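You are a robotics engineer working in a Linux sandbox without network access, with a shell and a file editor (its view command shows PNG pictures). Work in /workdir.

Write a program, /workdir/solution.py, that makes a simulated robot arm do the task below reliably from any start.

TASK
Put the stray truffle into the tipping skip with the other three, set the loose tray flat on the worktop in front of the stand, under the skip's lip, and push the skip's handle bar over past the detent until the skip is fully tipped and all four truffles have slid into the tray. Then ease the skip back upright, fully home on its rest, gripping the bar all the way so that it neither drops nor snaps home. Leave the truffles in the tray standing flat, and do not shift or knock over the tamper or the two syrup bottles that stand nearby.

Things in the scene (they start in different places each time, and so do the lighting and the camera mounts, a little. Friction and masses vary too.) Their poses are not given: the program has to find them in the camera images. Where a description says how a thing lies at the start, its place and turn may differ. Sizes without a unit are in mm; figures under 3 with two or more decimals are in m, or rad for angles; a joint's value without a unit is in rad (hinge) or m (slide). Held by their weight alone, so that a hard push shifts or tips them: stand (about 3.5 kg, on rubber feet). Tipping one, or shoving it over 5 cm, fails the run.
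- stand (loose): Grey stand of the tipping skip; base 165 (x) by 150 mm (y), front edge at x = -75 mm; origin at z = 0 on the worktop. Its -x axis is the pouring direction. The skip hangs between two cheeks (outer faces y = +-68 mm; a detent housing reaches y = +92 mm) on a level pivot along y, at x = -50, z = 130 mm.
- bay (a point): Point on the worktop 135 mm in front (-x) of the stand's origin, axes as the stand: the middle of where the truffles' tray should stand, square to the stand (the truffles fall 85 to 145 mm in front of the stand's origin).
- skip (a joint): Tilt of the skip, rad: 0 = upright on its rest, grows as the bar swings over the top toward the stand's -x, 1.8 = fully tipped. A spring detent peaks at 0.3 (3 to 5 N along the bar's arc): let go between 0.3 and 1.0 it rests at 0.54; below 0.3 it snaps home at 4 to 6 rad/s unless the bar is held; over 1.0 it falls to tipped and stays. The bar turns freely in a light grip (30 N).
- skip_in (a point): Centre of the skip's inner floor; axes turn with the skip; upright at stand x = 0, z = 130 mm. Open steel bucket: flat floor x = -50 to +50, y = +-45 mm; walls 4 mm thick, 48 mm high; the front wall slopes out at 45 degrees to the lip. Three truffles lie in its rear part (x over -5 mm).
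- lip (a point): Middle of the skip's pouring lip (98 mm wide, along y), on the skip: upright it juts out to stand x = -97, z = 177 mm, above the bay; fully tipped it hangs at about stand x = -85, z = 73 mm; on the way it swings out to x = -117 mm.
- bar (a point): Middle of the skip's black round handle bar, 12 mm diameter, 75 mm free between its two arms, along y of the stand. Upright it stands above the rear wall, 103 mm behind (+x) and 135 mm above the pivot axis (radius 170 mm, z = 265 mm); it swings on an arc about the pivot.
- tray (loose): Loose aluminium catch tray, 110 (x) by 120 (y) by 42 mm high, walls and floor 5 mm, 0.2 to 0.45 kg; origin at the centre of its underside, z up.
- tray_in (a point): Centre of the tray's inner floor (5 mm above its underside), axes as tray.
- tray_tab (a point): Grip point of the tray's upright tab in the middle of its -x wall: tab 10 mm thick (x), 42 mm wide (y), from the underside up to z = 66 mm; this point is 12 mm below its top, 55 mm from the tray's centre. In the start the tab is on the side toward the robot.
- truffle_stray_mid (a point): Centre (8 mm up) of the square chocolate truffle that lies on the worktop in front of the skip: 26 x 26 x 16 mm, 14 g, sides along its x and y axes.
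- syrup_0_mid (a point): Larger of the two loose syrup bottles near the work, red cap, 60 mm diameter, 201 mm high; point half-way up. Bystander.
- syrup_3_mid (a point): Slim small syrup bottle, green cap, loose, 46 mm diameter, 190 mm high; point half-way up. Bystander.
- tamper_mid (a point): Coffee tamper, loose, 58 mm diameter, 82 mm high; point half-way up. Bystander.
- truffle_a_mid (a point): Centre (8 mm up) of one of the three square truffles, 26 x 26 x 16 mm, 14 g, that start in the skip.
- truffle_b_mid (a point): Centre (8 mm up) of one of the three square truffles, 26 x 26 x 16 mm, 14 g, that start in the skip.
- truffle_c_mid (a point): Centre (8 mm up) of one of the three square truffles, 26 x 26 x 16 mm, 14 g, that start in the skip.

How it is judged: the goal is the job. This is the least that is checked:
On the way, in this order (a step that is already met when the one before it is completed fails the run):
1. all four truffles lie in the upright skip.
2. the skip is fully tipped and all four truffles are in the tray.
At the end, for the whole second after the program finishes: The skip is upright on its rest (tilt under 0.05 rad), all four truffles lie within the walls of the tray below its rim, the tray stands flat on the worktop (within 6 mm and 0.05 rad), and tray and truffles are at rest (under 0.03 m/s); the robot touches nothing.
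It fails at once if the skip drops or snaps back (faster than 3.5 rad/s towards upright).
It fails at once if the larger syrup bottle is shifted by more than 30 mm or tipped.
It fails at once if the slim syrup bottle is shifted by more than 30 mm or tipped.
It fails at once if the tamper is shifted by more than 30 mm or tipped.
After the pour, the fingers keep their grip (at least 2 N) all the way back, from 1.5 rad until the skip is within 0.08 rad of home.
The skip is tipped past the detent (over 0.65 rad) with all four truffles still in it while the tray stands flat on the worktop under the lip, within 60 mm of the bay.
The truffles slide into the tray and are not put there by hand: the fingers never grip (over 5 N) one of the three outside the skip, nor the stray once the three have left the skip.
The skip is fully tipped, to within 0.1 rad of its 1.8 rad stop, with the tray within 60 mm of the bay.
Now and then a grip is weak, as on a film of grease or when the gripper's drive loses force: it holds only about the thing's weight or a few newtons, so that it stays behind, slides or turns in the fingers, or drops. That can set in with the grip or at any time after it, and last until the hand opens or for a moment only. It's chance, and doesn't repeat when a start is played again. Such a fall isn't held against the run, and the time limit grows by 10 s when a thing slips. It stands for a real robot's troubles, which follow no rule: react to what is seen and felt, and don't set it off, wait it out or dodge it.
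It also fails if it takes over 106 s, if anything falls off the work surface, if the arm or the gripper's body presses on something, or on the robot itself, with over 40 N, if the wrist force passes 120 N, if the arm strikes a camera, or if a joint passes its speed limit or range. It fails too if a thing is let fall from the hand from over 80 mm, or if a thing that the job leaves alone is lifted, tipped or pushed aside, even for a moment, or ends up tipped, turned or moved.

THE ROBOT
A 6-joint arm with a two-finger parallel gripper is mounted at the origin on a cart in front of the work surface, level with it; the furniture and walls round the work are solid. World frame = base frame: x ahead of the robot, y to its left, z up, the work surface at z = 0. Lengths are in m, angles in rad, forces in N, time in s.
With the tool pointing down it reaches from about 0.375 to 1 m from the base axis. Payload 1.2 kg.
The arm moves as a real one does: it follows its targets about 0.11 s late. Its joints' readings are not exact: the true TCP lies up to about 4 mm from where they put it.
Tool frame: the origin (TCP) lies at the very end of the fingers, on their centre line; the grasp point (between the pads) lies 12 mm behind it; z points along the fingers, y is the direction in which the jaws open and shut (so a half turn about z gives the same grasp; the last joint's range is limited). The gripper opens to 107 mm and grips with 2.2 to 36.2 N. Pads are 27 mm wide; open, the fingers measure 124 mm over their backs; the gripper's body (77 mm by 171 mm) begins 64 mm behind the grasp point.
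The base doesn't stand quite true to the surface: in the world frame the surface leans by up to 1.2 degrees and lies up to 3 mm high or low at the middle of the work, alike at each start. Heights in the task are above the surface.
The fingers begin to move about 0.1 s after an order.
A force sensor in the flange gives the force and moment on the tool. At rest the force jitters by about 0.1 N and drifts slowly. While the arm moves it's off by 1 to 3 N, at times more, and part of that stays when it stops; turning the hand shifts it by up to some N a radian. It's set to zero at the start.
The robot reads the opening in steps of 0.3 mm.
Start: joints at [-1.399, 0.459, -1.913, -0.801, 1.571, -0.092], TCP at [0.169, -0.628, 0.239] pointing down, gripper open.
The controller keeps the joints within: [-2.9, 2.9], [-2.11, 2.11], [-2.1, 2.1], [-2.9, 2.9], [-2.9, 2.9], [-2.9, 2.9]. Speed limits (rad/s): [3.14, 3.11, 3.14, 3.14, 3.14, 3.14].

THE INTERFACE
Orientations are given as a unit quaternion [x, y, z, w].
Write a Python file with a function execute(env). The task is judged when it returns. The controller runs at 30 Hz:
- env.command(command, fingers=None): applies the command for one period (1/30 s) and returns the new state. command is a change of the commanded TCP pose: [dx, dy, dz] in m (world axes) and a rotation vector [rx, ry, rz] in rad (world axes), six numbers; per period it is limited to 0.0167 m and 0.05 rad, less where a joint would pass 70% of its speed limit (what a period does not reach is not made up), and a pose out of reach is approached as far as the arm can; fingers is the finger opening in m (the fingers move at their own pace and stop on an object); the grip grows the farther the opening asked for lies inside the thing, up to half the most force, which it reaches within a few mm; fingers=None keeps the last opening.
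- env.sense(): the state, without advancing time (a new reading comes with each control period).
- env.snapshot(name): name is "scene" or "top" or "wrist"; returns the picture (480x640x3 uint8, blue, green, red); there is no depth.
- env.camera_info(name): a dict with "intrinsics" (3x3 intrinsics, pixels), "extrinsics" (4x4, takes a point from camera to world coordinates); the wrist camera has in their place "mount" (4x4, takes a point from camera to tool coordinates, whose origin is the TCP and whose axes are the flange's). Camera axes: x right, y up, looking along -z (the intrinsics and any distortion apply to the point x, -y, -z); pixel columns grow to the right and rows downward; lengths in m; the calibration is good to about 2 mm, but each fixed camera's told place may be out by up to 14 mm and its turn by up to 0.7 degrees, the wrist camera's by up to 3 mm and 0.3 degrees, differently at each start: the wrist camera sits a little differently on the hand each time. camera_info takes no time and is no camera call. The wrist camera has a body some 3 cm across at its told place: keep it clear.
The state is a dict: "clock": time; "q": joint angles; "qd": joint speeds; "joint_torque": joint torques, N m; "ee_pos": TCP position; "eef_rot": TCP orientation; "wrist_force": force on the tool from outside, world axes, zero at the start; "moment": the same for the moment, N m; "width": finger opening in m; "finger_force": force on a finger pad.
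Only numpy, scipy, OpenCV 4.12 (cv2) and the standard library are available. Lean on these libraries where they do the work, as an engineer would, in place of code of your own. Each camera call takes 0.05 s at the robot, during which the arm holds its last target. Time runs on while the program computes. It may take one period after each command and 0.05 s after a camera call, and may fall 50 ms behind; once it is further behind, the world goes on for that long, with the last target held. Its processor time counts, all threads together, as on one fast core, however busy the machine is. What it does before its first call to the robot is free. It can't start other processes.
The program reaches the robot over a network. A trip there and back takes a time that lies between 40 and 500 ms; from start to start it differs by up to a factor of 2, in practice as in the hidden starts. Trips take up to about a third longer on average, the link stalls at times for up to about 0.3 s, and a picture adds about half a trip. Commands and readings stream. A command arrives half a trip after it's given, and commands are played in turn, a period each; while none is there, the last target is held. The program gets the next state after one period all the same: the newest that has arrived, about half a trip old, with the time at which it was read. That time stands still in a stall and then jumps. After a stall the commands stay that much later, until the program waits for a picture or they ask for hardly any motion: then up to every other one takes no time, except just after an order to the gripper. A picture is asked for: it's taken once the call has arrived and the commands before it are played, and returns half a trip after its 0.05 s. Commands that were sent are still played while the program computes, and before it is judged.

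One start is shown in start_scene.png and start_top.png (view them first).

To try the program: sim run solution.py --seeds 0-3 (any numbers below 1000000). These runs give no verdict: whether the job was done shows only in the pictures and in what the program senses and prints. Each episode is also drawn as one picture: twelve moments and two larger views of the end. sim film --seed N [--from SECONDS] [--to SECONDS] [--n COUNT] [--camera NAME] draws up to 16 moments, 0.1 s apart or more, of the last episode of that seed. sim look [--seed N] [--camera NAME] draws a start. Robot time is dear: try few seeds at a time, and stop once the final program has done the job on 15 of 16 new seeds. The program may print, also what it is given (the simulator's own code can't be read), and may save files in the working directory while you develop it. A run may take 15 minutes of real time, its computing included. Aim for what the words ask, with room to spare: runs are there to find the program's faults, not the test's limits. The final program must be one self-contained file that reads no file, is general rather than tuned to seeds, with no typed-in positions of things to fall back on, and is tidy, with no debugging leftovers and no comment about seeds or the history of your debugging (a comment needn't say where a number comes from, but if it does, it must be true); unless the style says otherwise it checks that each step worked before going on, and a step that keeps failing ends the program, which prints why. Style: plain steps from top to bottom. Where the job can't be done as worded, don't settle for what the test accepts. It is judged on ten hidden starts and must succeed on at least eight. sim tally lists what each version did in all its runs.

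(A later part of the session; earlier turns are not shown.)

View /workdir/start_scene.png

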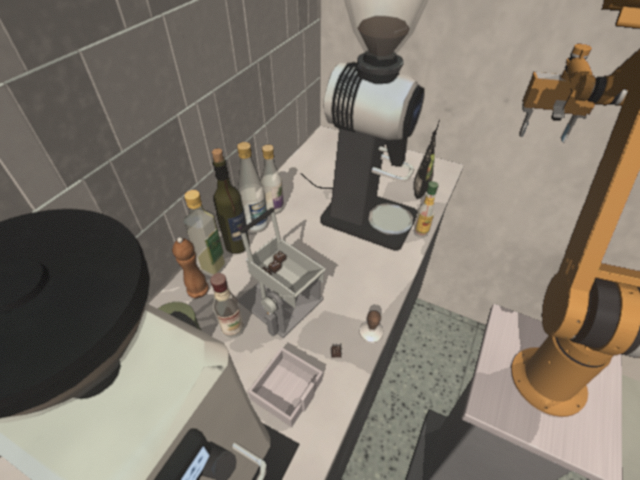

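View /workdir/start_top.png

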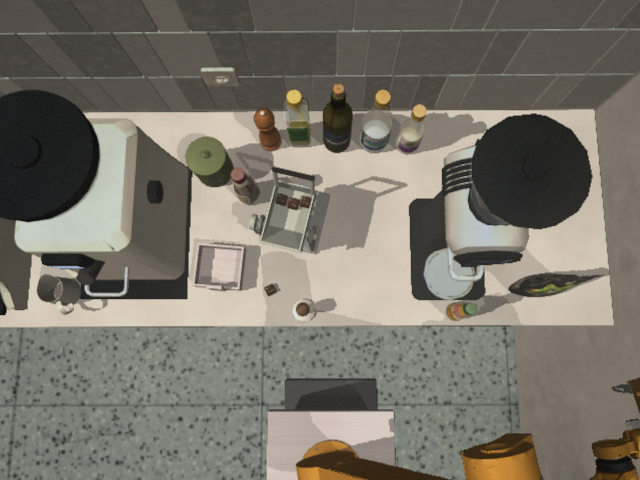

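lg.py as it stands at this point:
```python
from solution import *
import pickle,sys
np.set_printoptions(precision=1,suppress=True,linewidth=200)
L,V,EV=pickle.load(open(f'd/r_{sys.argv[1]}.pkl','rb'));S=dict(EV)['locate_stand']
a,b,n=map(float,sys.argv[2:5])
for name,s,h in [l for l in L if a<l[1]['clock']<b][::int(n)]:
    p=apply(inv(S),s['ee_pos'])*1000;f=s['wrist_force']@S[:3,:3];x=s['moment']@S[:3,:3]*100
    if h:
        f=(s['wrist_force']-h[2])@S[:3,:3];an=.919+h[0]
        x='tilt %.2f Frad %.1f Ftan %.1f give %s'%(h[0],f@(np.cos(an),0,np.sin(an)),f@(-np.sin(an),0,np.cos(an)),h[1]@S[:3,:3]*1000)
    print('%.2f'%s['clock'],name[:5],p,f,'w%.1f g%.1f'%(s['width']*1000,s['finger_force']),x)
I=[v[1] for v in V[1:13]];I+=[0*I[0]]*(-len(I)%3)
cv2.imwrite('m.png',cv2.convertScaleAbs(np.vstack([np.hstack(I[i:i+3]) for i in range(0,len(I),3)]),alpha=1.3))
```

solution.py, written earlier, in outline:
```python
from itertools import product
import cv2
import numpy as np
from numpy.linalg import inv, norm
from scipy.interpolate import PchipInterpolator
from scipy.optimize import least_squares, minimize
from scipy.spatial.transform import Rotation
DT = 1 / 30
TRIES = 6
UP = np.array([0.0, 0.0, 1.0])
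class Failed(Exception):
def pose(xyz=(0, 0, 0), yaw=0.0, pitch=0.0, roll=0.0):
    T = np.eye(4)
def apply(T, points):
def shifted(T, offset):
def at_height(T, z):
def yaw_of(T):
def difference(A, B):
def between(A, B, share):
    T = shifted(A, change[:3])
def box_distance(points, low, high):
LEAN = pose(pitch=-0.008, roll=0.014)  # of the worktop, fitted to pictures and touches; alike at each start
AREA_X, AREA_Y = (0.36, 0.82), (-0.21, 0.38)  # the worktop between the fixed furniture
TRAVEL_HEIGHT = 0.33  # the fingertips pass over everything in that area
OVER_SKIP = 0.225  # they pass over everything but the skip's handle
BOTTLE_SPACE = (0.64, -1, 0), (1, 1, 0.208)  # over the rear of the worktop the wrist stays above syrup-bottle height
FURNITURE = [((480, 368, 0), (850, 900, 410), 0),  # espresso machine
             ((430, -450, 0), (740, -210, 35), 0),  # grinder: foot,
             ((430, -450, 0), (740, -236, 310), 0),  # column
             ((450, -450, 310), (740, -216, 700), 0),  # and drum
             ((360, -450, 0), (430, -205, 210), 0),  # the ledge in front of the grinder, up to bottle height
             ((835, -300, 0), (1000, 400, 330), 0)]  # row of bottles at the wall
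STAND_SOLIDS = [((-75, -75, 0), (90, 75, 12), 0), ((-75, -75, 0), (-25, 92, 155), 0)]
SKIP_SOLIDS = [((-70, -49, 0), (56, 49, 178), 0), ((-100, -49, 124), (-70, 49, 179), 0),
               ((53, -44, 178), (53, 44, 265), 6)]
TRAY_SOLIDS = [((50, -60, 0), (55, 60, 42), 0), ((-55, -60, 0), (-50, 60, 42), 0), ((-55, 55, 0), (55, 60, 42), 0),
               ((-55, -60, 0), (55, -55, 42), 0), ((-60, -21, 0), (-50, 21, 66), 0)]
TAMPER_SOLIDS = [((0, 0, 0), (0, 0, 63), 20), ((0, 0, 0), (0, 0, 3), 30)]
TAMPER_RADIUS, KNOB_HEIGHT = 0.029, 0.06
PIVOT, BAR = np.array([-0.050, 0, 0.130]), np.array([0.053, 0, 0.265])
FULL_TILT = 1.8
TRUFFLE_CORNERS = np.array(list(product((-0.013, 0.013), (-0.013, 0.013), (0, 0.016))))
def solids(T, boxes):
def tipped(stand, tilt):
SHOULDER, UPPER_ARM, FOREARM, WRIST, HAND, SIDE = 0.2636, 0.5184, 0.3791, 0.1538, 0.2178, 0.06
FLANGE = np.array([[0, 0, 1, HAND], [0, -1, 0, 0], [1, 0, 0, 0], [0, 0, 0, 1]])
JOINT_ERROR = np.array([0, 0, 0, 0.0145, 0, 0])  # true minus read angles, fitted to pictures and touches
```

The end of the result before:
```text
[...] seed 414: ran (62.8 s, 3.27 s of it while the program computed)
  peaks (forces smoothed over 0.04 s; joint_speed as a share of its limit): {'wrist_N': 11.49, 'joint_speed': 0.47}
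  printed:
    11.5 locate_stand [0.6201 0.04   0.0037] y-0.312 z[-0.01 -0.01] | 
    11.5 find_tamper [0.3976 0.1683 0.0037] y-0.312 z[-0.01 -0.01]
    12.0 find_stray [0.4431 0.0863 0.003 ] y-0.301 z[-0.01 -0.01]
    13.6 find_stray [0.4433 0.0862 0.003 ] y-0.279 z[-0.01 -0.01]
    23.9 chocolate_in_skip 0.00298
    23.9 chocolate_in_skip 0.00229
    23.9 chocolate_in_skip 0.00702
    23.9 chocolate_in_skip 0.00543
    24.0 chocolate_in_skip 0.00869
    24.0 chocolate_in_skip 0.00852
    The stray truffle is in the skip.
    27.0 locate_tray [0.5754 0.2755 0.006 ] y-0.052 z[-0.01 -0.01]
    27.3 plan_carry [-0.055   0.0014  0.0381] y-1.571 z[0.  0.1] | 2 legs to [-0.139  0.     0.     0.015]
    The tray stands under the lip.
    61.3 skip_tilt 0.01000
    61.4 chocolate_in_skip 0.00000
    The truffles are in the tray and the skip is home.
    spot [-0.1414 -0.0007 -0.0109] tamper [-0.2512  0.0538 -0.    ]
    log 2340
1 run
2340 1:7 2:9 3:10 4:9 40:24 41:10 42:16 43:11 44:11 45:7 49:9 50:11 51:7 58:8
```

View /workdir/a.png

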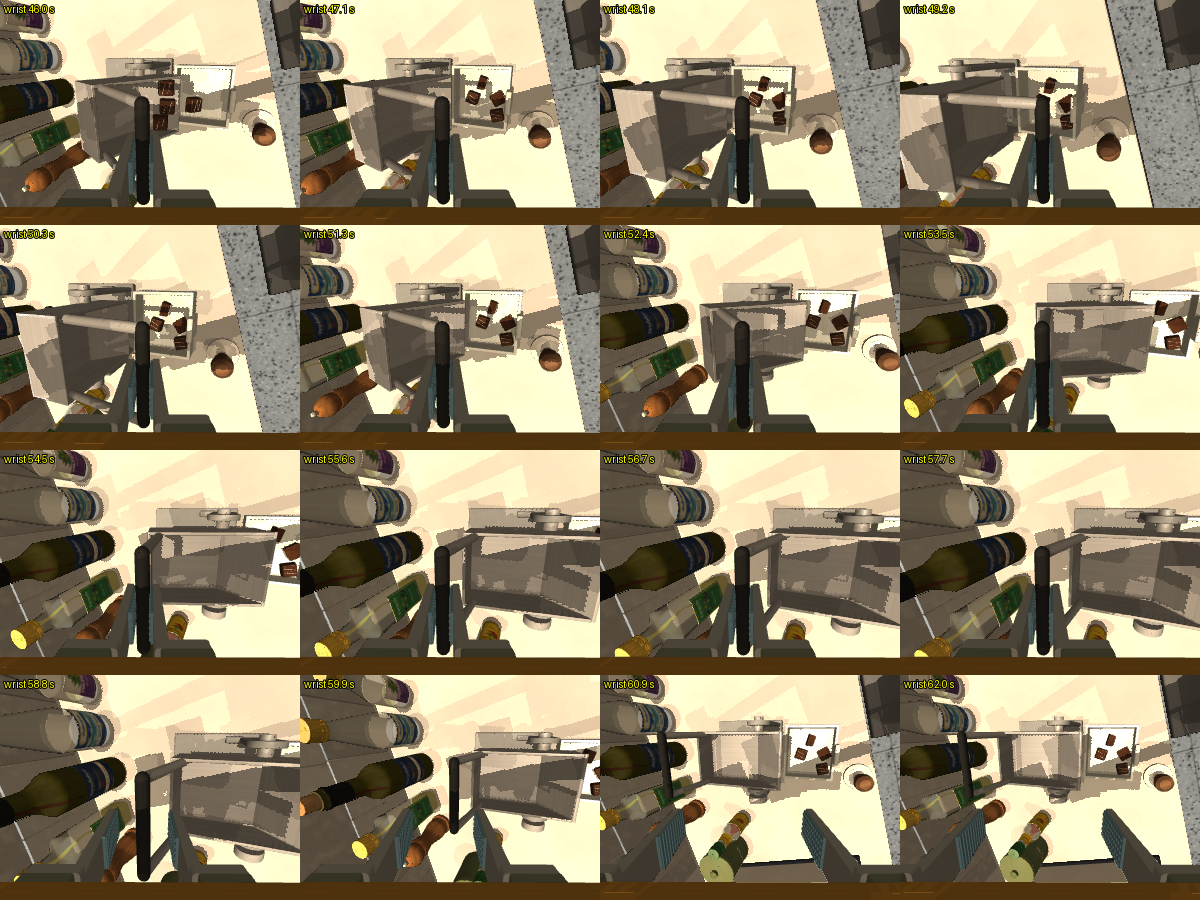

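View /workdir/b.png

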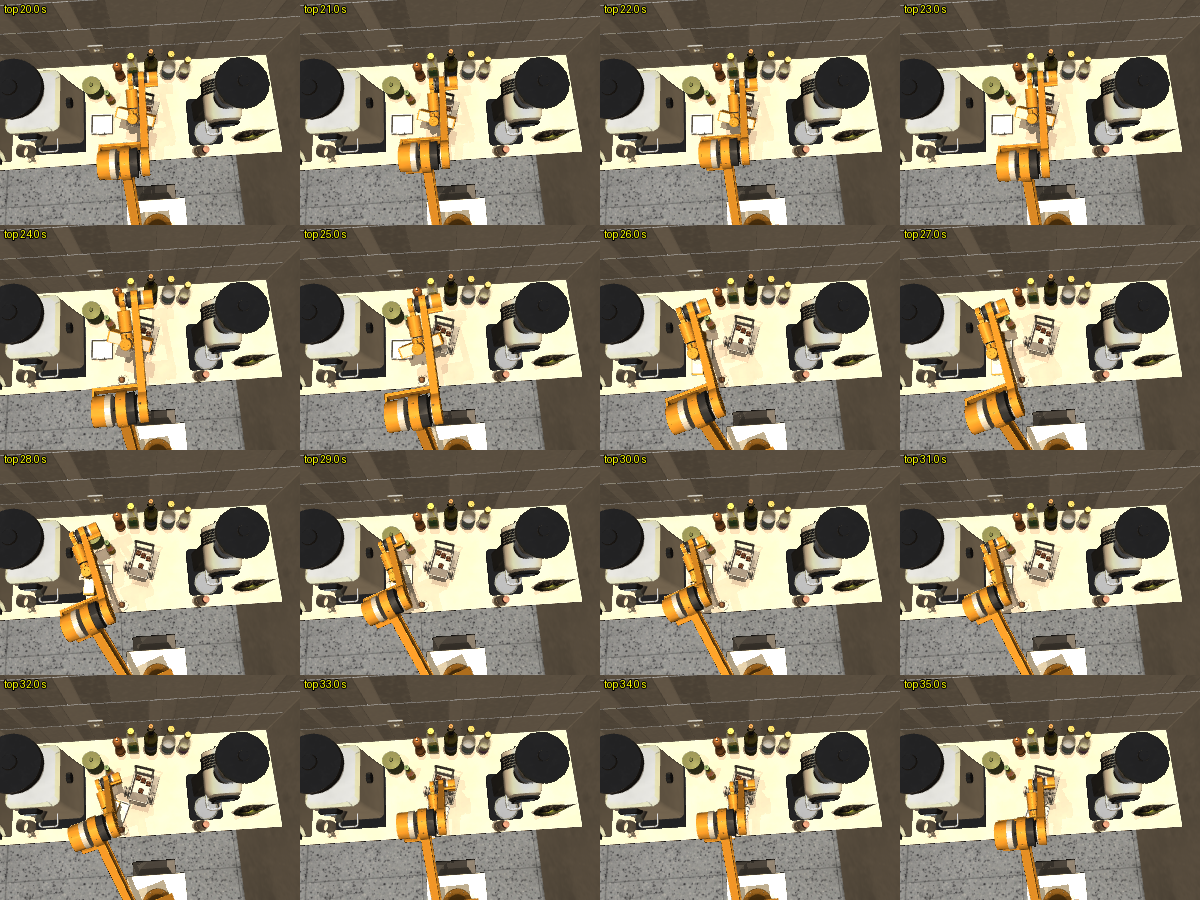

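```bash
cd /workdir && cat > t13.py <<'E'
from solution import *
import pickle,glob,os
np.set_printoptions(precision=1,suppress=True,linewidth=200)
def f1(f):
    L,V,EV=pickle.load(open(f,'rb'));S=dict(EV)['locate_stand'];R=[];Ms=[]
    for k in range(8):
        n=lambda im:im+(k>0)*1.5*np.random.randn(*im.shape)
        M=true_mount(n(V[1][1]),V[1][2]);Ms.append((M-V[1][2]['mount'])[:3,3]*1e3)
        W=[View(n(V[i][1]),V[i][2]['intrinsics'],forward(V[i][3]['q']+JOINT_ERROR)@M,PAST_THE_HAND) for i in (2,3)]
        R.append(apply(inv(LEAN),best_fit(W,SKIP_EDGES,[search(v,SKIP_STRIPS) for v in W])[:3,3])*1e3)
    R=np.array(R);return '%s z %s ptp %s mount %s ptp %s qd %s'%(f,R[:,2],np.ptp(R,axis=0),Ms[0],np.ptp(Ms,axis=0),[round(float(abs(v[3]['qd']).max()),3) for v in V[1:5]])
from multiprocessing import Pool
for l in Pool(4).imap(f1,sorted(glob.glob('d/r_*'),key=os.path.getmtime)[-10:]+['d/old_2340.pkl']):print(l)
E
python3 t13.py; python3 lg.py 2340 15.5 23 3;  python3 lg.py 2340 39.8 42.6 2
```

```bash
cd /workdir && sim film --seed 414 --from 14.5 --to 22 --n 16 --camera wrist > f1.txt; python3 - <<E
import cv2,numpy as np
a=cv2.imread('pics/part_3_414.png');b=cv2.imread("$(grep -o '/workdir/pics/[^ ]*png' f1.txt)")
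r=lambda m:np.hstack([m[225:450,300:900],m[675:900,600:1200]])
cv2.imwrite('a.png',cv2.resize(np.vstack([r(a),r(b)]),None,fx=1.65,fy=1.65,interpolation=cv2.INTER_CUBIC))
E
```

View /workdir/a.png

```text
d/r_31cd.pkl z [-0.3 -0.3 -0.2 -0.2 -0.4 -0.4 -0.6 -0.5] ptp [0.3 0.1 0.4] mount [0.1 0.9 1.8] ptp [0.  0.  0.1] qd [0.002, 0.003, 0.001, 0.004]
d/r_9580.pkl z [-1.3 -1.2 -1.4 -1.2 -1.6 -1.4 -1.3 -1.3] ptp [0.1 0.1 0.4] mount [-0.3 -1.4  1.3] ptp [0. 0. 0.] qd [0.003, 0.004, 0.002, 0.003]
d/r_0296.pkl z [-1.8 -1.2 -1.2 -1.3 -1.3 -1.5 -1.8 -1.5] ptp [0.2 0.4 0.7] mount [ 0.4  0.5 -0.2] ptp [0.  0.  0.2] qd [0.005, 0.003, 0.004, 0.003]
d/r_c873.pkl z [-1.1 -1.  -1.  -1.1 -1.2 -1.1 -1.1 -1.1] ptp [0.1 0.1 0.1] mount [ 2.4  1.6 -0.7] ptp [0.  0.  0.1] qd [0.002, 0.005, 0.003, 0.004]
d/r_af25.pkl z [-1.8 -1.9 -1.9 -1.8 -1.9 -2.  -2.  -1.8] ptp [0.1 0.1 0.2] mount [-0.5 -1.4  1.3] ptp [0.  0.  0.1] qd [0.003, 0.003, 0.002, 0.003]
d/r_f373.pkl z [-1.2 -1.3 -1.  -1.3 -1.3 -1.3 -1.2 -1. ] ptp [0.1 0.1 0.3] mount [1.5 1.9 0.2] ptp [0.1 0.  0.1] qd [0.003, 0.002, 0.003, 0.004]
d/r_9783.pkl z [-1.9 -1.7 -1.1 -1.6 -1.2 -1.1 -1.8 -1. ] ptp [0.7 0.3 0.8] mount [3.  1.2 1. ] ptp [0.1 0.  0.1] qd [0.002, 0.005, 0.001, 0.003]
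d/r_3edd.pkl z [-1.6 -1.2 -1.9 -1.5 -1.8 -1.7 -1.6 -1.8] ptp [0.2 0.1 0.7] mount [0.  0.5 0.1] ptp [0.2 0.1 0.4] qd [0.003, 0.005, 0.002, 0.006]
d/r_8361.pkl z [-3.  -3.  -2.9 -3.  -3.  -2.7 -2.7 -3. ] ptp [0.3 0.1 0.4] mount [2.6 1.4 0.2] ptp [0.  0.  0.1] qd [0.001, 0.004, 0.003, 0.005]
d/r_2340.pkl z [-1.8 -1.7 -1.9 -1.8 -1.4 -1.7 -1.7 -1.7] ptp [0.2 0.1 0.6] mount [0.8 2.4 1.4] ptp [0.1 0.  0.1] qd [0.002, 0.003, 0.001, 0.002]
d/old_2340.pkl z [-1.7 -1.9 -1.9 -1.8 -2.  -1.7 -1.7 -1.8] ptp [0.1 0.  0.3] mount [0.8 2.4 1.4] ptp [0.1 0.  0.1] qd [0.002, 0.003, 0.002, 0.003]
15.53 appro [-179.1   -8.5   29.1] [ 3.1 -3.1  0.3] w42.0 g0.0 [ 7.5 11.5 16.4]
15.62 appro [-179.1   -8.5   27.5] [ 2.9 -2.8  0.2] w42.0 g0.0 [ 7.3  9.5 14.7]
15.72 appro [-179.2   -8.7   24.9] [ 3.4 -2.6  0.1] w42.0 g0.0 [ 7.4 11.6 16.7]
15.82 appro [-179.4   -8.8   22.2] [ 3.2 -3.   0.1] w42.0 g0.0 [ 7.2 11.7 16.1]
15.93 appro [-179.4   -8.9   19.7] [ 3.2 -2.9 -0.2] w42.0 g0.0 [ 9.2 10.5 16.4]
16.03 appro [-179.4   -8.9   17.1] [ 3.5 -2.8  0.1] w42.0 g0.0 [ 7.5 12.7 17.1]
16.12 appro [-179.4   -9.    14.9] [ 3.7 -2.7 -0. ] w42.0 g0.0 [ 8.7 12.  17.5]
16.23 appro [-179.4   -9.    12.4] [ 3.8 -2.5  0.3] w42.0 g0.0 [ 6.4 10.7 16.4]
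16.32 appro [-179.4   -9.    10. ] [ 3.3 -2.9  0.2] w42.0 g0.0 [ 6.4  9.5 15.2]
16.43 appro [-179.4   -9.1    7.6] [ 3.  -3.   0.2] w42.0 g0.0 [ 6.3  9.9 15.5]
16.52 appro [-179.4   -9.1    5.1] [ 3.  -2.6  0.3] w42.0 g0.0 [ 7.3 11.8 15.3]
16.63 appro [-179.4   -9.2    2.5] [ 2.9 -2.5  0.1] w42.0 g0.0 [ 7.   9.7 14.9]
16.73 grip [-179.4   -9.2    0.5] [ 3.3 -2.3 -0.1] w42.0 g0.0 [ 5.6 11.3 15.2]
16.82 grip [-179.5   -9.3   -0.8] [ 3.8 -2.2  0.4] w42.0 g0.0 [ 5.6 12.7 16. ]
16.91 grip [-179.5   -9.2   -1. ] [ 3.7 -2.5  0.5] w42.0 g0.0 [ 3.8 12.9 18.2]
17.02 grip [-179.4   -9.2   -1.1] [ 3.7 -2.5  0.5] w30.6 g0.0 [ 4.2 13.  16.6]
17.13 grip [-179.4   -9.2   -1.1] [ 3.7 -2.2  0.2] w24.7 g18.0 [ 5.2 12.6 18.5]
17.23 grip [-179.4   -9.2   -1.1] [ 3.8 -2.4  0.3] w24.7 g18.0 [ 4.7 12.4 17.5]
17.32  [-179.4   -9.2   -1.1] [ 3.7 -2.3  0.3] w24.7 g18.0 [ 4.2 12.5 17.7]
17.43  [-179.4   -9.2   -1.1] [ 3.8 -2.1  0.3] w24.7 g18.0 [ 4.5 12.8 16.4]
17.52  [-179.4   -9.2   -1.1] [ 3.8 -2.5  0.4] w24.7 g18.0 [ 3.5 13.3 18.1]
17.62  [-179.4   -9.2   -0.5] [ 3.8 -2.4 -0.6] w24.7 g18.0 [ 5.4 12.3 16.1]
17.73  [-179.5   -9.2    4.7] [ 3.4 -2.7 -1.5] w24.7 g18.0 [ 9.2 11.6 17.9]
17.82  [-179.3   -8.9   14.9] [ 3.7 -2.2 -1.2] w24.7 g18.0 [ 8.9 12.1 16.6]
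17.93  [-178.7   -8.6   24.7] [ 2.8 -2.2 -0.1] w24.7 g18.0 [ 9.6  9.9 15.3]
18.02  [-178.4   -8.4   29.2] [ 3.3 -3.1 -0.8] w24.7 g18.0 [10.7 10.  15.7]
18.12  [-178.8   -8.5   29.6] [ 3.5 -2.8 -1. ] w24.7 g18.0 [10.1 10.4 16.9]
18.23  [-179.1   -8.6   29.4] [ 3.6 -2.8 -0.7] w24.7 g18.0 [10.4 11.2 16.6]
18.32  [-179.2   -8.7   29.1] [ 3.6 -2.6 -0.9] w24.7 g18.0 [ 8.7 11.8 16.9]
18.43  [-179.3   -8.8   29.1] [ 3.8 -2.4 -0.9] w24.7 g18.0 [ 8.2 10.7 16.3]
18.52  [-180.1   -9.    31.9] [ 4.1 -2.6 -1.7] w24.7 g18.0 [ 9.4 11.4 17.5]
18.57  [-180.6   -9.1   37.9] [ 3.6 -2.2 -3.3] w24.7 g18.0 [10.1 10.5 17.1]
18.57  [-180.6   -9.1   37.9] [ 3.6 -2.2 -3.3] w24.7 g18.0 [10.1 10.5 17.1]
18.82  [-178.2   -7.4   95.2] [ 3.6 -3.2  1. ] w24.7 g18.0 [11.   8.5 16.7]
18.93  [-179.5   -7.8   97.6] [ 3.6 -2.8 -3.3] w24.7 g18.0 [ 9.2 11.6 16.8]
19.02  [-181.1   -8.1  119.2] [ 3.1 -3.5 -3. ] w24.7 g18.0 [10.9 11.3 16.2]
19.12  [-179.9   -7.2  155.1] [ 2.7 -2.5  0.1] w24.7 g18.0 [ 8.9  9.3 13.7]
19.23  [-179.1   -6.4  189.7] [ 2.5 -2.9 -0.9] w24.7 g18.0 [13.   8.  15.1]
19.31  [-178.8   -5.9  209.3] [ 3.3 -2.9  0.9] w24.7 g18.0 [ 9.3  9.3 18.1]
19.42  [-178.8   -5.8  218.2] [ 3.5 -2.5  0.1] w24.7 g18.0 [ 8.5 11.3 16.3]
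19.52  [-176.3   -5.7  218.6] [ 2.  -3.1 -1.1] w24.7 g18.0 [ 9.2 17.  15.9]
19.62  [-162.7   -4.8  218.9] [ 1.1 -3.3 -0.4] w24.7 g18.0 [ 7.9 21.6 15.4]
19.73  [-130.4   -2.8  219. ] [ 3.1 -2.1  0.3] w24.7 g18.0 [ 5.7 20.4 16.1]
19.83  [-91.3  -0.6 218.7] [ 2.5 -2.5 -0.5] w24.7 g18.0 [ 5.2 21.4 17.3]
19.93  [-60.3   0.9 218.3] [ 4.5 -2.7  0.9] w24.7 g18.0 [ 6.  20.6 21.1]
20.02  [-38.7   1.9 217.6] [ 5.2 -2.6  0.4] w24.7 g18.0 [ 3.7 23.6 21.7]
20.12  [-32.    2.1 217.6] [ 4.  -3.   0.1] w24.7 g18.0 [ 5.4 27.8 20.2]
20.22 appro [-30.6   2.4 216.9] [ 3.8 -2.6  1.7] w24.7 g18.0 [ 2.8 29.4 19.3]
20.32 appro [-29.6   2.4 204.5] [ 4.5 -3.3  2. ] w24.7 g18.0 [ 2.6 31.  23.8]
20.43 appro [-30.    1.9 180.9] [ 4.7 -3.6  0.2] w24.7 g18.0 [ 3.  36.9 25.2]
20.52 appro [-31.    1.4 164.6] [ 4.3 -2.7 -0.3] w24.7 g18.0 [ 0.7 37.8 22.2]
20.62 appro [-30.9   1.4 160.1] [ 4.1 -2.9  0.3] w24.7 g18.0 [ 2.5 34.5 21.2]
20.73 appro [-30.4   1.5 160.7] [ 4.1 -2.7  0.5] w24.7 g18.0 [ 3.3 32.8 22.1]
20.82 appro [-30.3   1.6 161.1] [ 4.3 -2.9  0. ] w24.7 g18.0 [ 4.1 31.8 23. ]
20.93 appro [-30.3   1.6 161.2] [ 4.3 -3.   0.3] w24.7 g18.0 [ 4.2 32.8 21.9]
21.03 appro [-30.3   1.6 161.1] [ 4.1 -2.9  0.3] w24.7 g18.0 [ 4.9 31.3 21.8]
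21.13 appro [-30.3   1.6 160.9] [ 4.3 -3.2  0.2] w24.7 g18.0 [ 5.2 30.6 23. ]
21.22 appro [-30.2   1.6 159.4] [ 4.3 -3.3  0.6] w24.7 g18.0 [ 4.1 31.1 22.8]
21.32 appro [-30.3   1.5 155.3] [ 3.9 -3.3  0.8] w24.7 g18.0 [ 2.9 32.1 22.4]
21.42 appro [-30.5   1.4 151.2] [ 4.2 -2.6  0.3] w24.7 g18.0 [ 3.1 32.5 21.8]
21.52 appro [-30.5   1.3 146.7] [ 4.8 -2.6  0.4] w24.7 g18.0 [ 1.8 33.3 21.8]
21.62 appro [-30.5   1.2 143. ] [ 5.2 -2.6  1. ] w24.7 g18.0 [ 2.  34.8 23.8]
21.73 appro [-30.6   1.1 139. ] [ 4.9 -3.3  0.6] w24.7 g18.0 [ 2.7 35.7 23.9]
21.82 open_ [-30.6   1.1 136.7] [ 4.7 -2.7  1. ] w24.7 g18.0 [ 2.4 35.  22.3]
21.93 open_ [-30.6   1.1 135.7] [ 4.9 -2.9  0.9] w24.7 g18.0 [ 1.8 34.  23.4]
22.02 open_ [-30.5   1.1 135.7] [ 4.8 -3.   1. ] w31.7 g0.0 [ 2.6 33.  23.5]
22.12 open_ [-30.5   1.1 135.7] [ 4.6 -3.   1. ] w40.4 g0.0 [ 3.4 33.6 23.2]
22.23  [-30.5   1.2 135.7] [ 4.8 -2.8  1.3] w41.7 g0.0 [ 1.3 35.5 22. ]
22.32  [-30.5   1.2 135.7] [ 4.7 -2.9  1.1] w42.0 g0.0 [ 2.3 34.2 23.9]
22.42  [-30.9   1.1 136.2] [ 4.6 -2.9 -0.1] w42.0 g0.0 [ 2.8 34.4 24.4]
22.52  [-31.7   1.  147.5] [ 3.8 -2.9 -1.3] w42.0 g0.0 [ 5.2 34.9 22.5]
22.63  [-31.1   1.6 177.1] [ 4.8 -2.2  1. ] w42.0 g0.0 [ 5.2 31.4 21.9]
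22.73  [-30.1   2.3 203.9] [ 5.  -3.3  1.6] w42.0 g0.0 [ 4.1 29.4 23. ]
22.82  [-29.8   2.7 218.8] [ 4.5 -2.4  1.5] w42.0 g0.0 [ 4.  28.  23.6]
22.93  [-30.3   2.5 220.3] [ 4.8 -2.6  0.3] w45.5 g0.0 [ 4.6 31.9 22.5]
39.82 appro [ 54.7   1.1 269.2] [ 2.7 -0.3  0.7] w45.0 g0.0 tilt 0.00 Frad 2.2 Ftan -1.7 give [0. 0. 0.]
39.88 appro [ 56.    1.1 265.5] [ 3.5 -0.1  0.4] w45.0 g0.0 tilt 0.00 Frad 2.4 Ftan -2.6 give [0. 0. 0.]
39.95 appro [ 57.4   1.1 261.9] [ 2.6 -0.3  0.2] w45.0 g0.0 tilt 0.00 Frad 1.7 Ftan -2.0 give [0. 0. 0.]
40.01 appro [ 58.5   1.1 258.7] [ 2.7  0.4 -0.2] w45.0 g0.0 tilt 0.00 Frad 1.5 Ftan -2.3 give [0. 0. 0.]
40.08 appro [ 60.    1.1 254.6] [ 2.8 -0.2  0.1] w45.0 g0.0 tilt 0.00 Frad 1.8 Ftan -2.1 give [0. 0. 0.]
40.15 appro [ 61.2   1.1 251.1] [ 2.4 -0.5  0.5] w45.0 g0.0 tilt 0.00 Frad 1.9 Ftan -1.6 give [0. 0. 0.]
40.22 take [ 62.1   1.  248.1] [2.9 0.1 0.6] w45.0 g0.0 tilt 0.00 Frad 2.3 Ftan -2.0 give [0. 0. 0.]
40.28 take [ 62.6   1.  246.4] [ 3.  -0.1  0.4] w45.0 g0.0 tilt 0.00 Frad 2.1 Ftan -2.2 give [0. 0. 0.]
40.35 take [ 62.8   1.  245.8] [2.7 0.4 0.5] w45.0 g0.0 tilt 0.00 Frad 2.1 Ftan -1.9 give [0. 0. 0.]
40.42 take [ 62.8   1.  245.8] [2.6 0.4 0.7] w45.0 g0.0 tilt 0.00 Frad 2.1 Ftan -1.7 give [0. 0. 0.]
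40.48 grip [ 62.9   1.  245.8] [ 0.  -0.1 -0.3] w45.0 g0.0 tilt 0.00 Frad -0.2 Ftan -0.2 give [0. 0. 0.]
40.54 grip [ 63.    1.1 245.9] [ 0.1 -0.1 -0.1] w45.0 g0.0 tilt 0.00 Frad -0.0 Ftan -0.2 give [0. 0. 0.]
40.62 grip [ 63.    1.1 245.9] [-0.   0.1 -0.1] w45.0 g0.0 tilt 0.00 Frad -0.1 Ftan -0.1 give [0. 0. 0.]
40.68 grip [ 63.    1.1 245.9] [-0.1  0.2 -0.3] w42.5 g0.0 tilt 0.00 Frad -0.3 Ftan -0.1 give [0. 0. 0.]
40.75 grip [ 63.1   1.1 245.9] [-0.2  0.2 -0.1] w32.0 g0.0 tilt 0.00 Frad -0.2 Ftan 0.1 give [0. 0. 0.]
40.82 grip [ 63.1   1.1 245.9] [-0.1  0.1 -0. ] w19.0 g0.0 tilt 0.00 Frad -0.1 Ftan 0.0 give [0. 0. 0.]
40.89 grip [ 65.5   1.1 247.6] [ 3.1 -0.8  1.8] w11.4 g18.1 tilt 0.00 Frad 3.4 Ftan -1.4 give [0. 0. 0.]
40.95 grip [ 65.4   1.1 247.6] [ 5.2 -0.4  3.3] w11.4 g18.1 tilt 0.00 Frad 5.8 Ftan -2.1 give [0. 0. 0.]
41.02 grip [ 65.4   1.1 247.6] [ 5.1 -0.5  3.2] w11.4 g18.1 tilt 0.00 Frad 5.6 Ftan -2.1 give [0. 0. 0.]
41.08 take [ 65.4   1.1 247.6] [ 5.1 -0.5  3.4] w11.4 g18.1 tilt 0.00 Frad 5.8 Ftan -2.0 give [ 0. -0.  0.]
41.15 take [ 65.4   1.1 247.6] [ 5.  -0.5  3.5] w11.4 g18.1 tilt 0.00 Frad 5.9 Ftan -1.9 give [ 0.1 -0.   0.1]
41.22 take [ 65.4   1.1 247.6] [ 5.  -0.4  3.4] w11.4 g18.1 tilt 0.00 Frad 5.8 Ftan -2.0 give [ 0.1 -0.   0.2]
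41.28 take [ 65.4   1.1 247.6] [ 5.  -0.4  3.3] w11.4 g18.1 tilt 0.00 Frad 5.6 Ftan -1.9 give [ 0.2 -0.   0.2]
41.35 take [ 65.4   1.1 247.6] [ 5.2 -0.6  3.5] w11.4 g18.1 tilt 0.00 Frad 5.9 Ftan -2.0 give [ 0.2 -0.   0.3]
41.42 swing [ 65.3   1.1 247.6] [ 5.4 -0.5  3.6] w11.4 g18.1 tilt 0.00 Frad 6.1 Ftan -2.1 give [ 0.3 -0.   0.3]
41.48 swing [ 65.3   1.  247.6] [ 5.7 -0.6  3.8] w11.4 g18.1 tilt 0.00 Frad 6.5 Ftan -2.3 give [ 0.3 -0.   0.4]
41.54 swing [ 65.3   1.  247.6] [ 5.8 -0.3  4.1] w11.4 g18.1 tilt 0.01 Frad 6.8 Ftan -2.2 give [ 0.4 -0.   0.5]
41.62 swing [ 65.2   1.  247.7] [ 5.5 -0.2  3.6] w11.4 g18.1 tilt 0.02 Frad 6.2 Ftan -2.3 give [ 0.4 -0.   0.5]
41.68 swing [ 65.2   1.  247.7] [ 5.4 -0.3  3.4] w11.4 g18.1 tilt 0.04 Frad 5.9 Ftan -2.5 give [ 0.5 -0.1  0.6]
41.76 swing [ 64.8   1.  248. ] [5.7 0.2 3.7] w11.4 g18.1 tilt 0.05 Frad 6.3 Ftan -2.6 give [ 0.5 -0.1  0.7]
41.82 swing [ 63.7   1.  248.8] [ 6.7 -0.   3.7] w11.4 g18.1 tilt 0.07 Frad 6.8 Ftan -3.5 give [ 0.6 -0.1  0.7]
41.88 swing [ 61.9   1.  250.1] [6.1 0.2 3. ] w11.4 g18.1 tilt 0.09 Frad 5.8 Ftan -3.5 give [ 0.6 -0.   0.8]
41.96 swing [ 59.4   1.  252. ] [ 5.7 -0.4  2.1] w11.4 g18.1 tilt 0.10 Frad 4.7 Ftan -3.8 give [ 0.6 -0.1  0.9]
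42.02 swing [ 57.3   1.1 253.5] [ 5.2 -0.1  1.3] w11.4 g18.1 tilt 0.12 Frad 3.8 Ftan -3.8 give [ 0.7 -0.1  0.9]
42.08 swing [ 55.1   1.1 255. ] [ 5.3 -0.   1.1] w11.4 g18.1 tilt 0.14 Frad 3.6 Ftan -4.0 give [ 0.7 -0.1  1. ]
42.14 swing [ 53.1   1.1 256.3] [ 6.1 -0.6  1.4] w11.4 g18.1 tilt 0.15 Frad 4.1 Ftan -4.7 give [ 0.7 -0.1  1. ]
42.21 swing [ 50.9   1.1 257.8] [7.2 0.  0.8] w11.4 g18.1 tilt 0.17 Frad 4.0 Ftan -6.0 give [ 0.7 -0.1  1.1]
42.29 swing [ 48.2   1.1 259.4] [ 8.3 -0.6  0.3] w11.4 g18.1 tilt 0.18 Frad 4.0 Ftan -7.3 give [ 0.8 -0.1  1.1]
42.36 swing [ 45.8   1.1 260.7] [ 7.9 -0.4 -0.8] w11.4 g18.1 tilt 0.20 Frad 2.7 Ftan -7.4 give [ 0.8 -0.1  1.1]
42.41 swing [ 43.9   1.1 261.5] [ 7.5 -0.2 -2.1] w11.4 g18.1 tilt 0.22 Frad 1.3 Ftan -7.6 give [ 0.8 -0.1  1.1]
42.48 swing [ 41.3   1.2 262.5] [ 7.1  0.3 -3. ] w11.4 g18.1 tilt 0.23 Frad 0.2 Ftan -7.7 give [ 0.8 -0.1  1.1]
42.55 swing [ 38.4   1.2 263.7] [ 6.8  0.9 -3.9] w11.4 g18.1 tilt 0.25 Frad -0.9 Ftan -7.8 give [ 0.8 -0.1  1.1]
```

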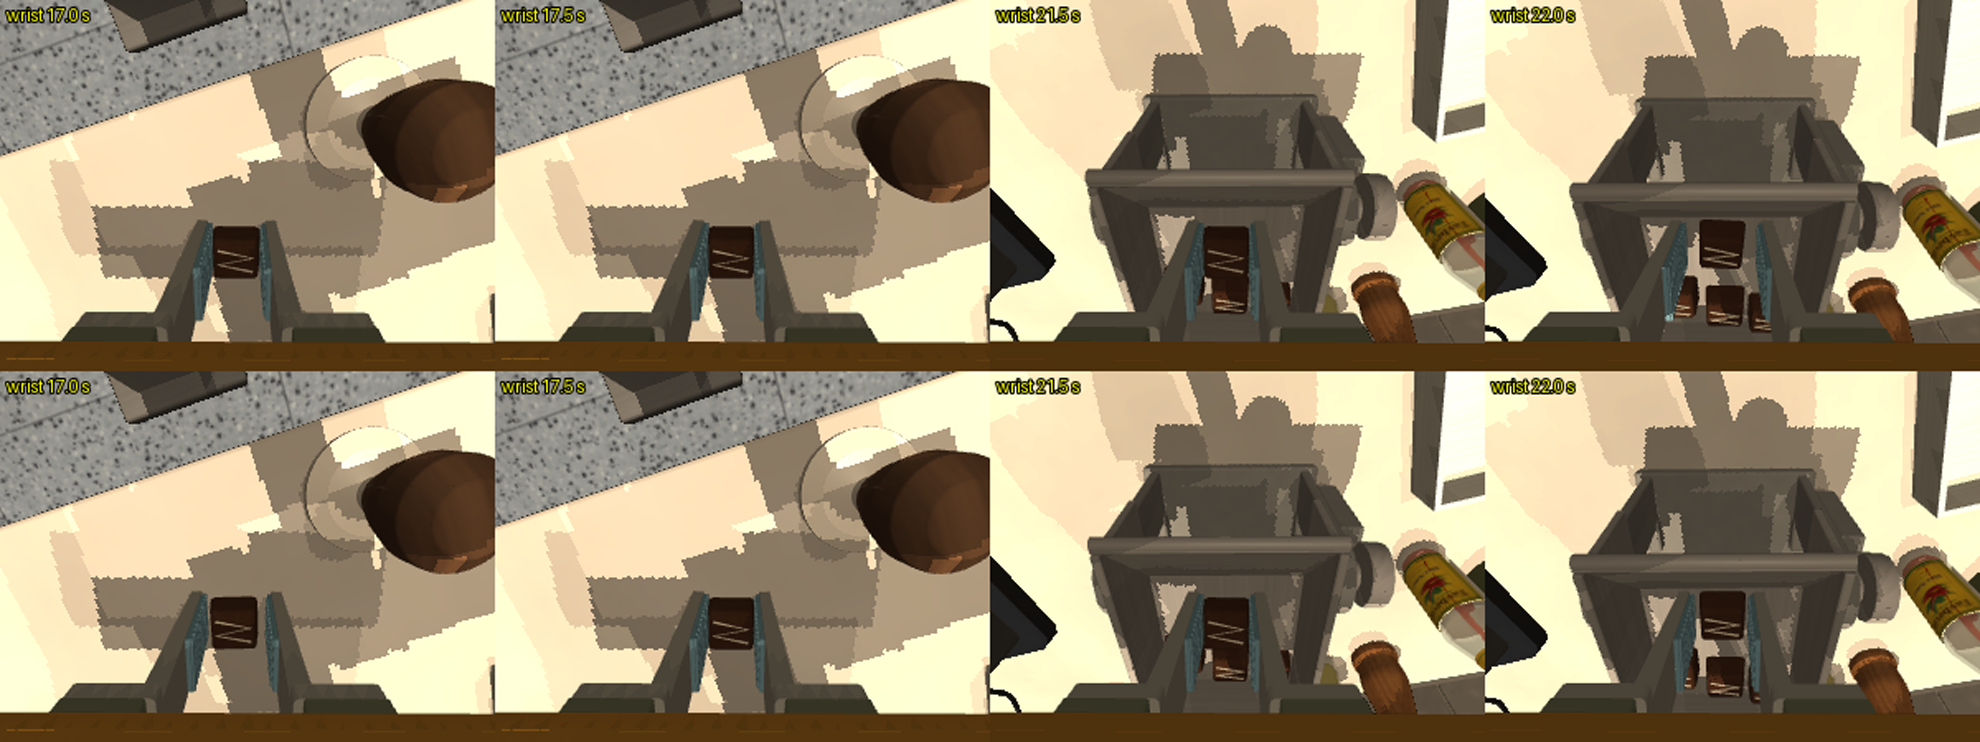

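```bash
cd /workdir && sim tally | tail -3; ls -tr pics/film_*_414.png; cat > t14.py <<'E'
from solution import *
import solution as m,pickle,glob,os
np.set_printoptions(precision=3,suppress=True,linewidth=200)
I=[cv2.imread(f) for f in sorted(glob.glob('pics/film_*_414.png'),key=os.path.getmtime)]
cv2.imwrite('a.png',np.vstack([np.hstack([cv2.convertScaleAbs(cv2.absdiff(I[k][675:,:900],I[-1][675:,:900]),alpha=3) for k in r]) for r in((0,1),(2,3))]))
L,V,EV=pickle.load(open('d/r_2340.pkl','rb'));D=dict(EV);S=D['locate_stand']
F=m.FURNITURE
for n,s,h in L[120::3]:
    T=forward(s['q']+JOINT_ERROR);m.FURNITURE=F;a=clearance(T,[],s['width']);m.FURNITURE=[]
    b=clearance(T,solids(S,STAND_SOLIDS+SKIP_SOLIDS),s['width']);c=clearance(T,solids(D['find_tamper'],TAMPER_SOLIDS),s['width'])
    if min(a,b,c)<.016 and s['clock']<39.5 and not 20.3<s['clock']<22.7: print('%.1f furn %.0f stand %.0f tamper %.0f'%(s['clock'],a*1e3,b*1e3,c*1e3),apply(inv(S),T[:3,3]),s['wrist_force'].round(1))
E
python3 t14.py
```

View /workdir/a.png

```text
version 16, solution.py: 2 runs, on seeds 414-415; peak wrist force 60 N, highest fall 72 mm, largest shift of a thing to be left alone 0 mm
version 17, solution.py as it stands: 2 runs, on seeds 301,414; peak wrist force 37 N, highest fall 62 mm, largest shift of a thing to be left alone 0 mm
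version 18, dev.py: 1 runs, on seeds 414; peak wrist force 12 N, highest fall 62 mm, largest shift of a thing to be left alone 0 mm
pics/film_60_414.png
pics/film_61_414.png
pics/film_63_414.png
pics/film_64_414.png
pics/film_66_414.png
16.3 furn 15 stand 15 tamper 15 [-0.182 -0.01   0.012] [ 2.3 -3.7  0.1]
16.4 furn 14 stand 14 tamper 14 [-0.182 -0.01   0.01 ] [ 1.9 -3.8  0.1]
16.5 furn 13 stand 13 tamper 13 [-0.182 -0.01   0.007] [ 2.  -3.4  0.3]
16.6 furn 12 stand 11 tamper 12 [-0.182 -0.01   0.005] [ 2.  -3.3  0. ]
16.7 furn 11 stand 8 tamper 11 [-0.182 -0.01   0.003] [ 2.4 -3.2 -0.1]
16.8 furn 11 stand 7 tamper 11 [-0.183 -0.01   0.001] [ 3.  -3.3  0.3]
16.9 furn 11 stand 7 tamper 11 [-0.182 -0.01   0.001] [ 2.8 -3.5  0.4]
17.0 furn 10 stand 7 tamper 10 [-0.182 -0.01   0.001] [ 2.8 -3.5  0.5]
17.1 furn 10 stand 7 tamper 10 [-0.182 -0.01   0.001] [ 2.8 -3.2  0.2]
17.2 furn 10 stand 7 tamper 10 [-0.182 -0.01   0.001] [ 2.8 -3.5  0.3]
17.3 furn 10 stand 7 tamper 10 [-0.182 -0.01   0.001] [ 2.8 -3.4  0.2]
17.4 furn 10 stand 7 tamper 10 [-0.182 -0.01   0.001] [ 3.  -3.1  0.3]
17.5 furn 10 stand 7 tamper 10 [-0.182 -0.01   0.001] [ 2.8 -3.6  0.4]
17.6 furn 11 stand 7 tamper 11 [-0.182 -0.01   0.002] [ 2.9 -3.4 -0.6]
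17.7 furn 13 stand 13 tamper 13 [-0.182 -0.01   0.007] [ 2.4 -3.6 -1.5]
32.3 furn 51 stand 15 tamper 17 [-0.2    0.063  0.053] [ 2.3  0.6 -3.4]
32.4 furn 53 stand 13 tamper 20 [-0.199  0.045  0.053] [ 2.1 -0.2 -2.8]
32.5 furn 54 stand 11 tamper 22 [-0.197  0.029  0.053] [ 1.9 -0.2 -2.5]
32.6 furn 56 stand 9 tamper 30 [-0.195  0.013  0.053] [ 1.6 -0.6 -3. ]
32.7 furn 58 stand 8 tamper 37 [-0.194  0.004  0.053] [ 1.7 -1.  -3.4]
32.8 furn 58 stand 8 tamper 39 [-0.194  0.002  0.053] [ 1.6  0.  -3.1]
32.9 furn 58 stand 8 tamper 38 [-0.194  0.002  0.053] [ 2.   0.2 -3.2]
33.0 furn 58 stand 8 tamper 38 [-0.194  0.002  0.053] [ 1.8  0.4 -3.6]
33.1 furn 58 stand 9 tamper 38 [-0.194  0.002  0.053] [ 1.8  0.2 -3.5]
33.2 furn 58 stand 9 tamper 38 [-0.194  0.002  0.053] [ 1.8  0.2 -3.6]
33.3 furn 58 stand 8 tamper 38 [-0.194  0.002  0.053] [ 2.   0.2 -3.1]
33.4 furn 57 stand 8 tamper 38 [-0.194  0.002  0.052] [ 1.6  0.  -3.1]
33.5 furn 56 stand 8 tamper 38 [-0.194  0.002  0.05 ] [ 1.8  0.3 -3.1]
33.6 furn 53 stand 9 tamper 38 [-0.194  0.002  0.047] [ 1.7 -0.2 -3.1]
33.7 furn 51 stand 9 tamper 38 [-0.194  0.002  0.045] [ 2.2 -0.2 -2.9]
33.8 furn 50 stand 9 tamper 38 [-0.194  0.002  0.042] [ 1.9  0.6 -3. ]
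33.9 furn 48 stand 9 tamper 38 [-0.194  0.001  0.04 ] [ 1.5 -0.2 -2.8]
34.0 furn 47 stand 9 tamper 38 [-0.194  0.001  0.038] [ 1.9 -0.2 -3.3]
34.1 furn 46 stand 9 tamper 38 [-0.194  0.001  0.037] [ 3.  -1.   3.8]
34.2 furn 46 stand 9 tamper 38 [-0.194  0.001  0.037] [ 1.5 -0.4 -0.2]
34.3 furn 46 stand 9 tamper 34 [-0.194  0.001  0.037] [ 1.9 -0.1 -0.1]
34.4 furn 46 stand 9 tamper 33 [-0.194  0.001  0.037] [ 2.  -0.3 -0.1]
34.5 furn 46 stand 9 tamper 33 [-0.194  0.001  0.037] [ 2.  -0.5  0. ]
34.6 furn 46 stand 9 tamper 33 [-0.194  0.001  0.037] [ 2.  -0.4 -0.5]
34.7 furn 48 stand 9 tamper 33 [-0.195  0.001  0.041] [ 1.8  0.4 -0.8]
34.8 furn 55 stand 9 tamper 33 [-0.195  0.001  0.051] [ 0.9 -0.4 -1.2]
34.9 furn 67 stand 9 tamper 33 [-0.194  0.002  0.065] [ 0.9  0.  -0.5]
35.0 furn 76 stand 8 tamper 35 [-0.193  0.002  0.075] [ 1.9 -0.8  0.3]
35.1 furn 78 stand 8 tamper 36 [-0.193  0.002  0.078] [ 1.7 -0.4 -0.4]
35.2 furn 79 stand 9 tamper 36 [-0.194  0.002  0.079] [ 2.3 -0.  -1.1]
35.3 furn 88 stand 11 tamper 38 [-0.197  0.002  0.089] [ 1.7 -0.2 -1.8]
```

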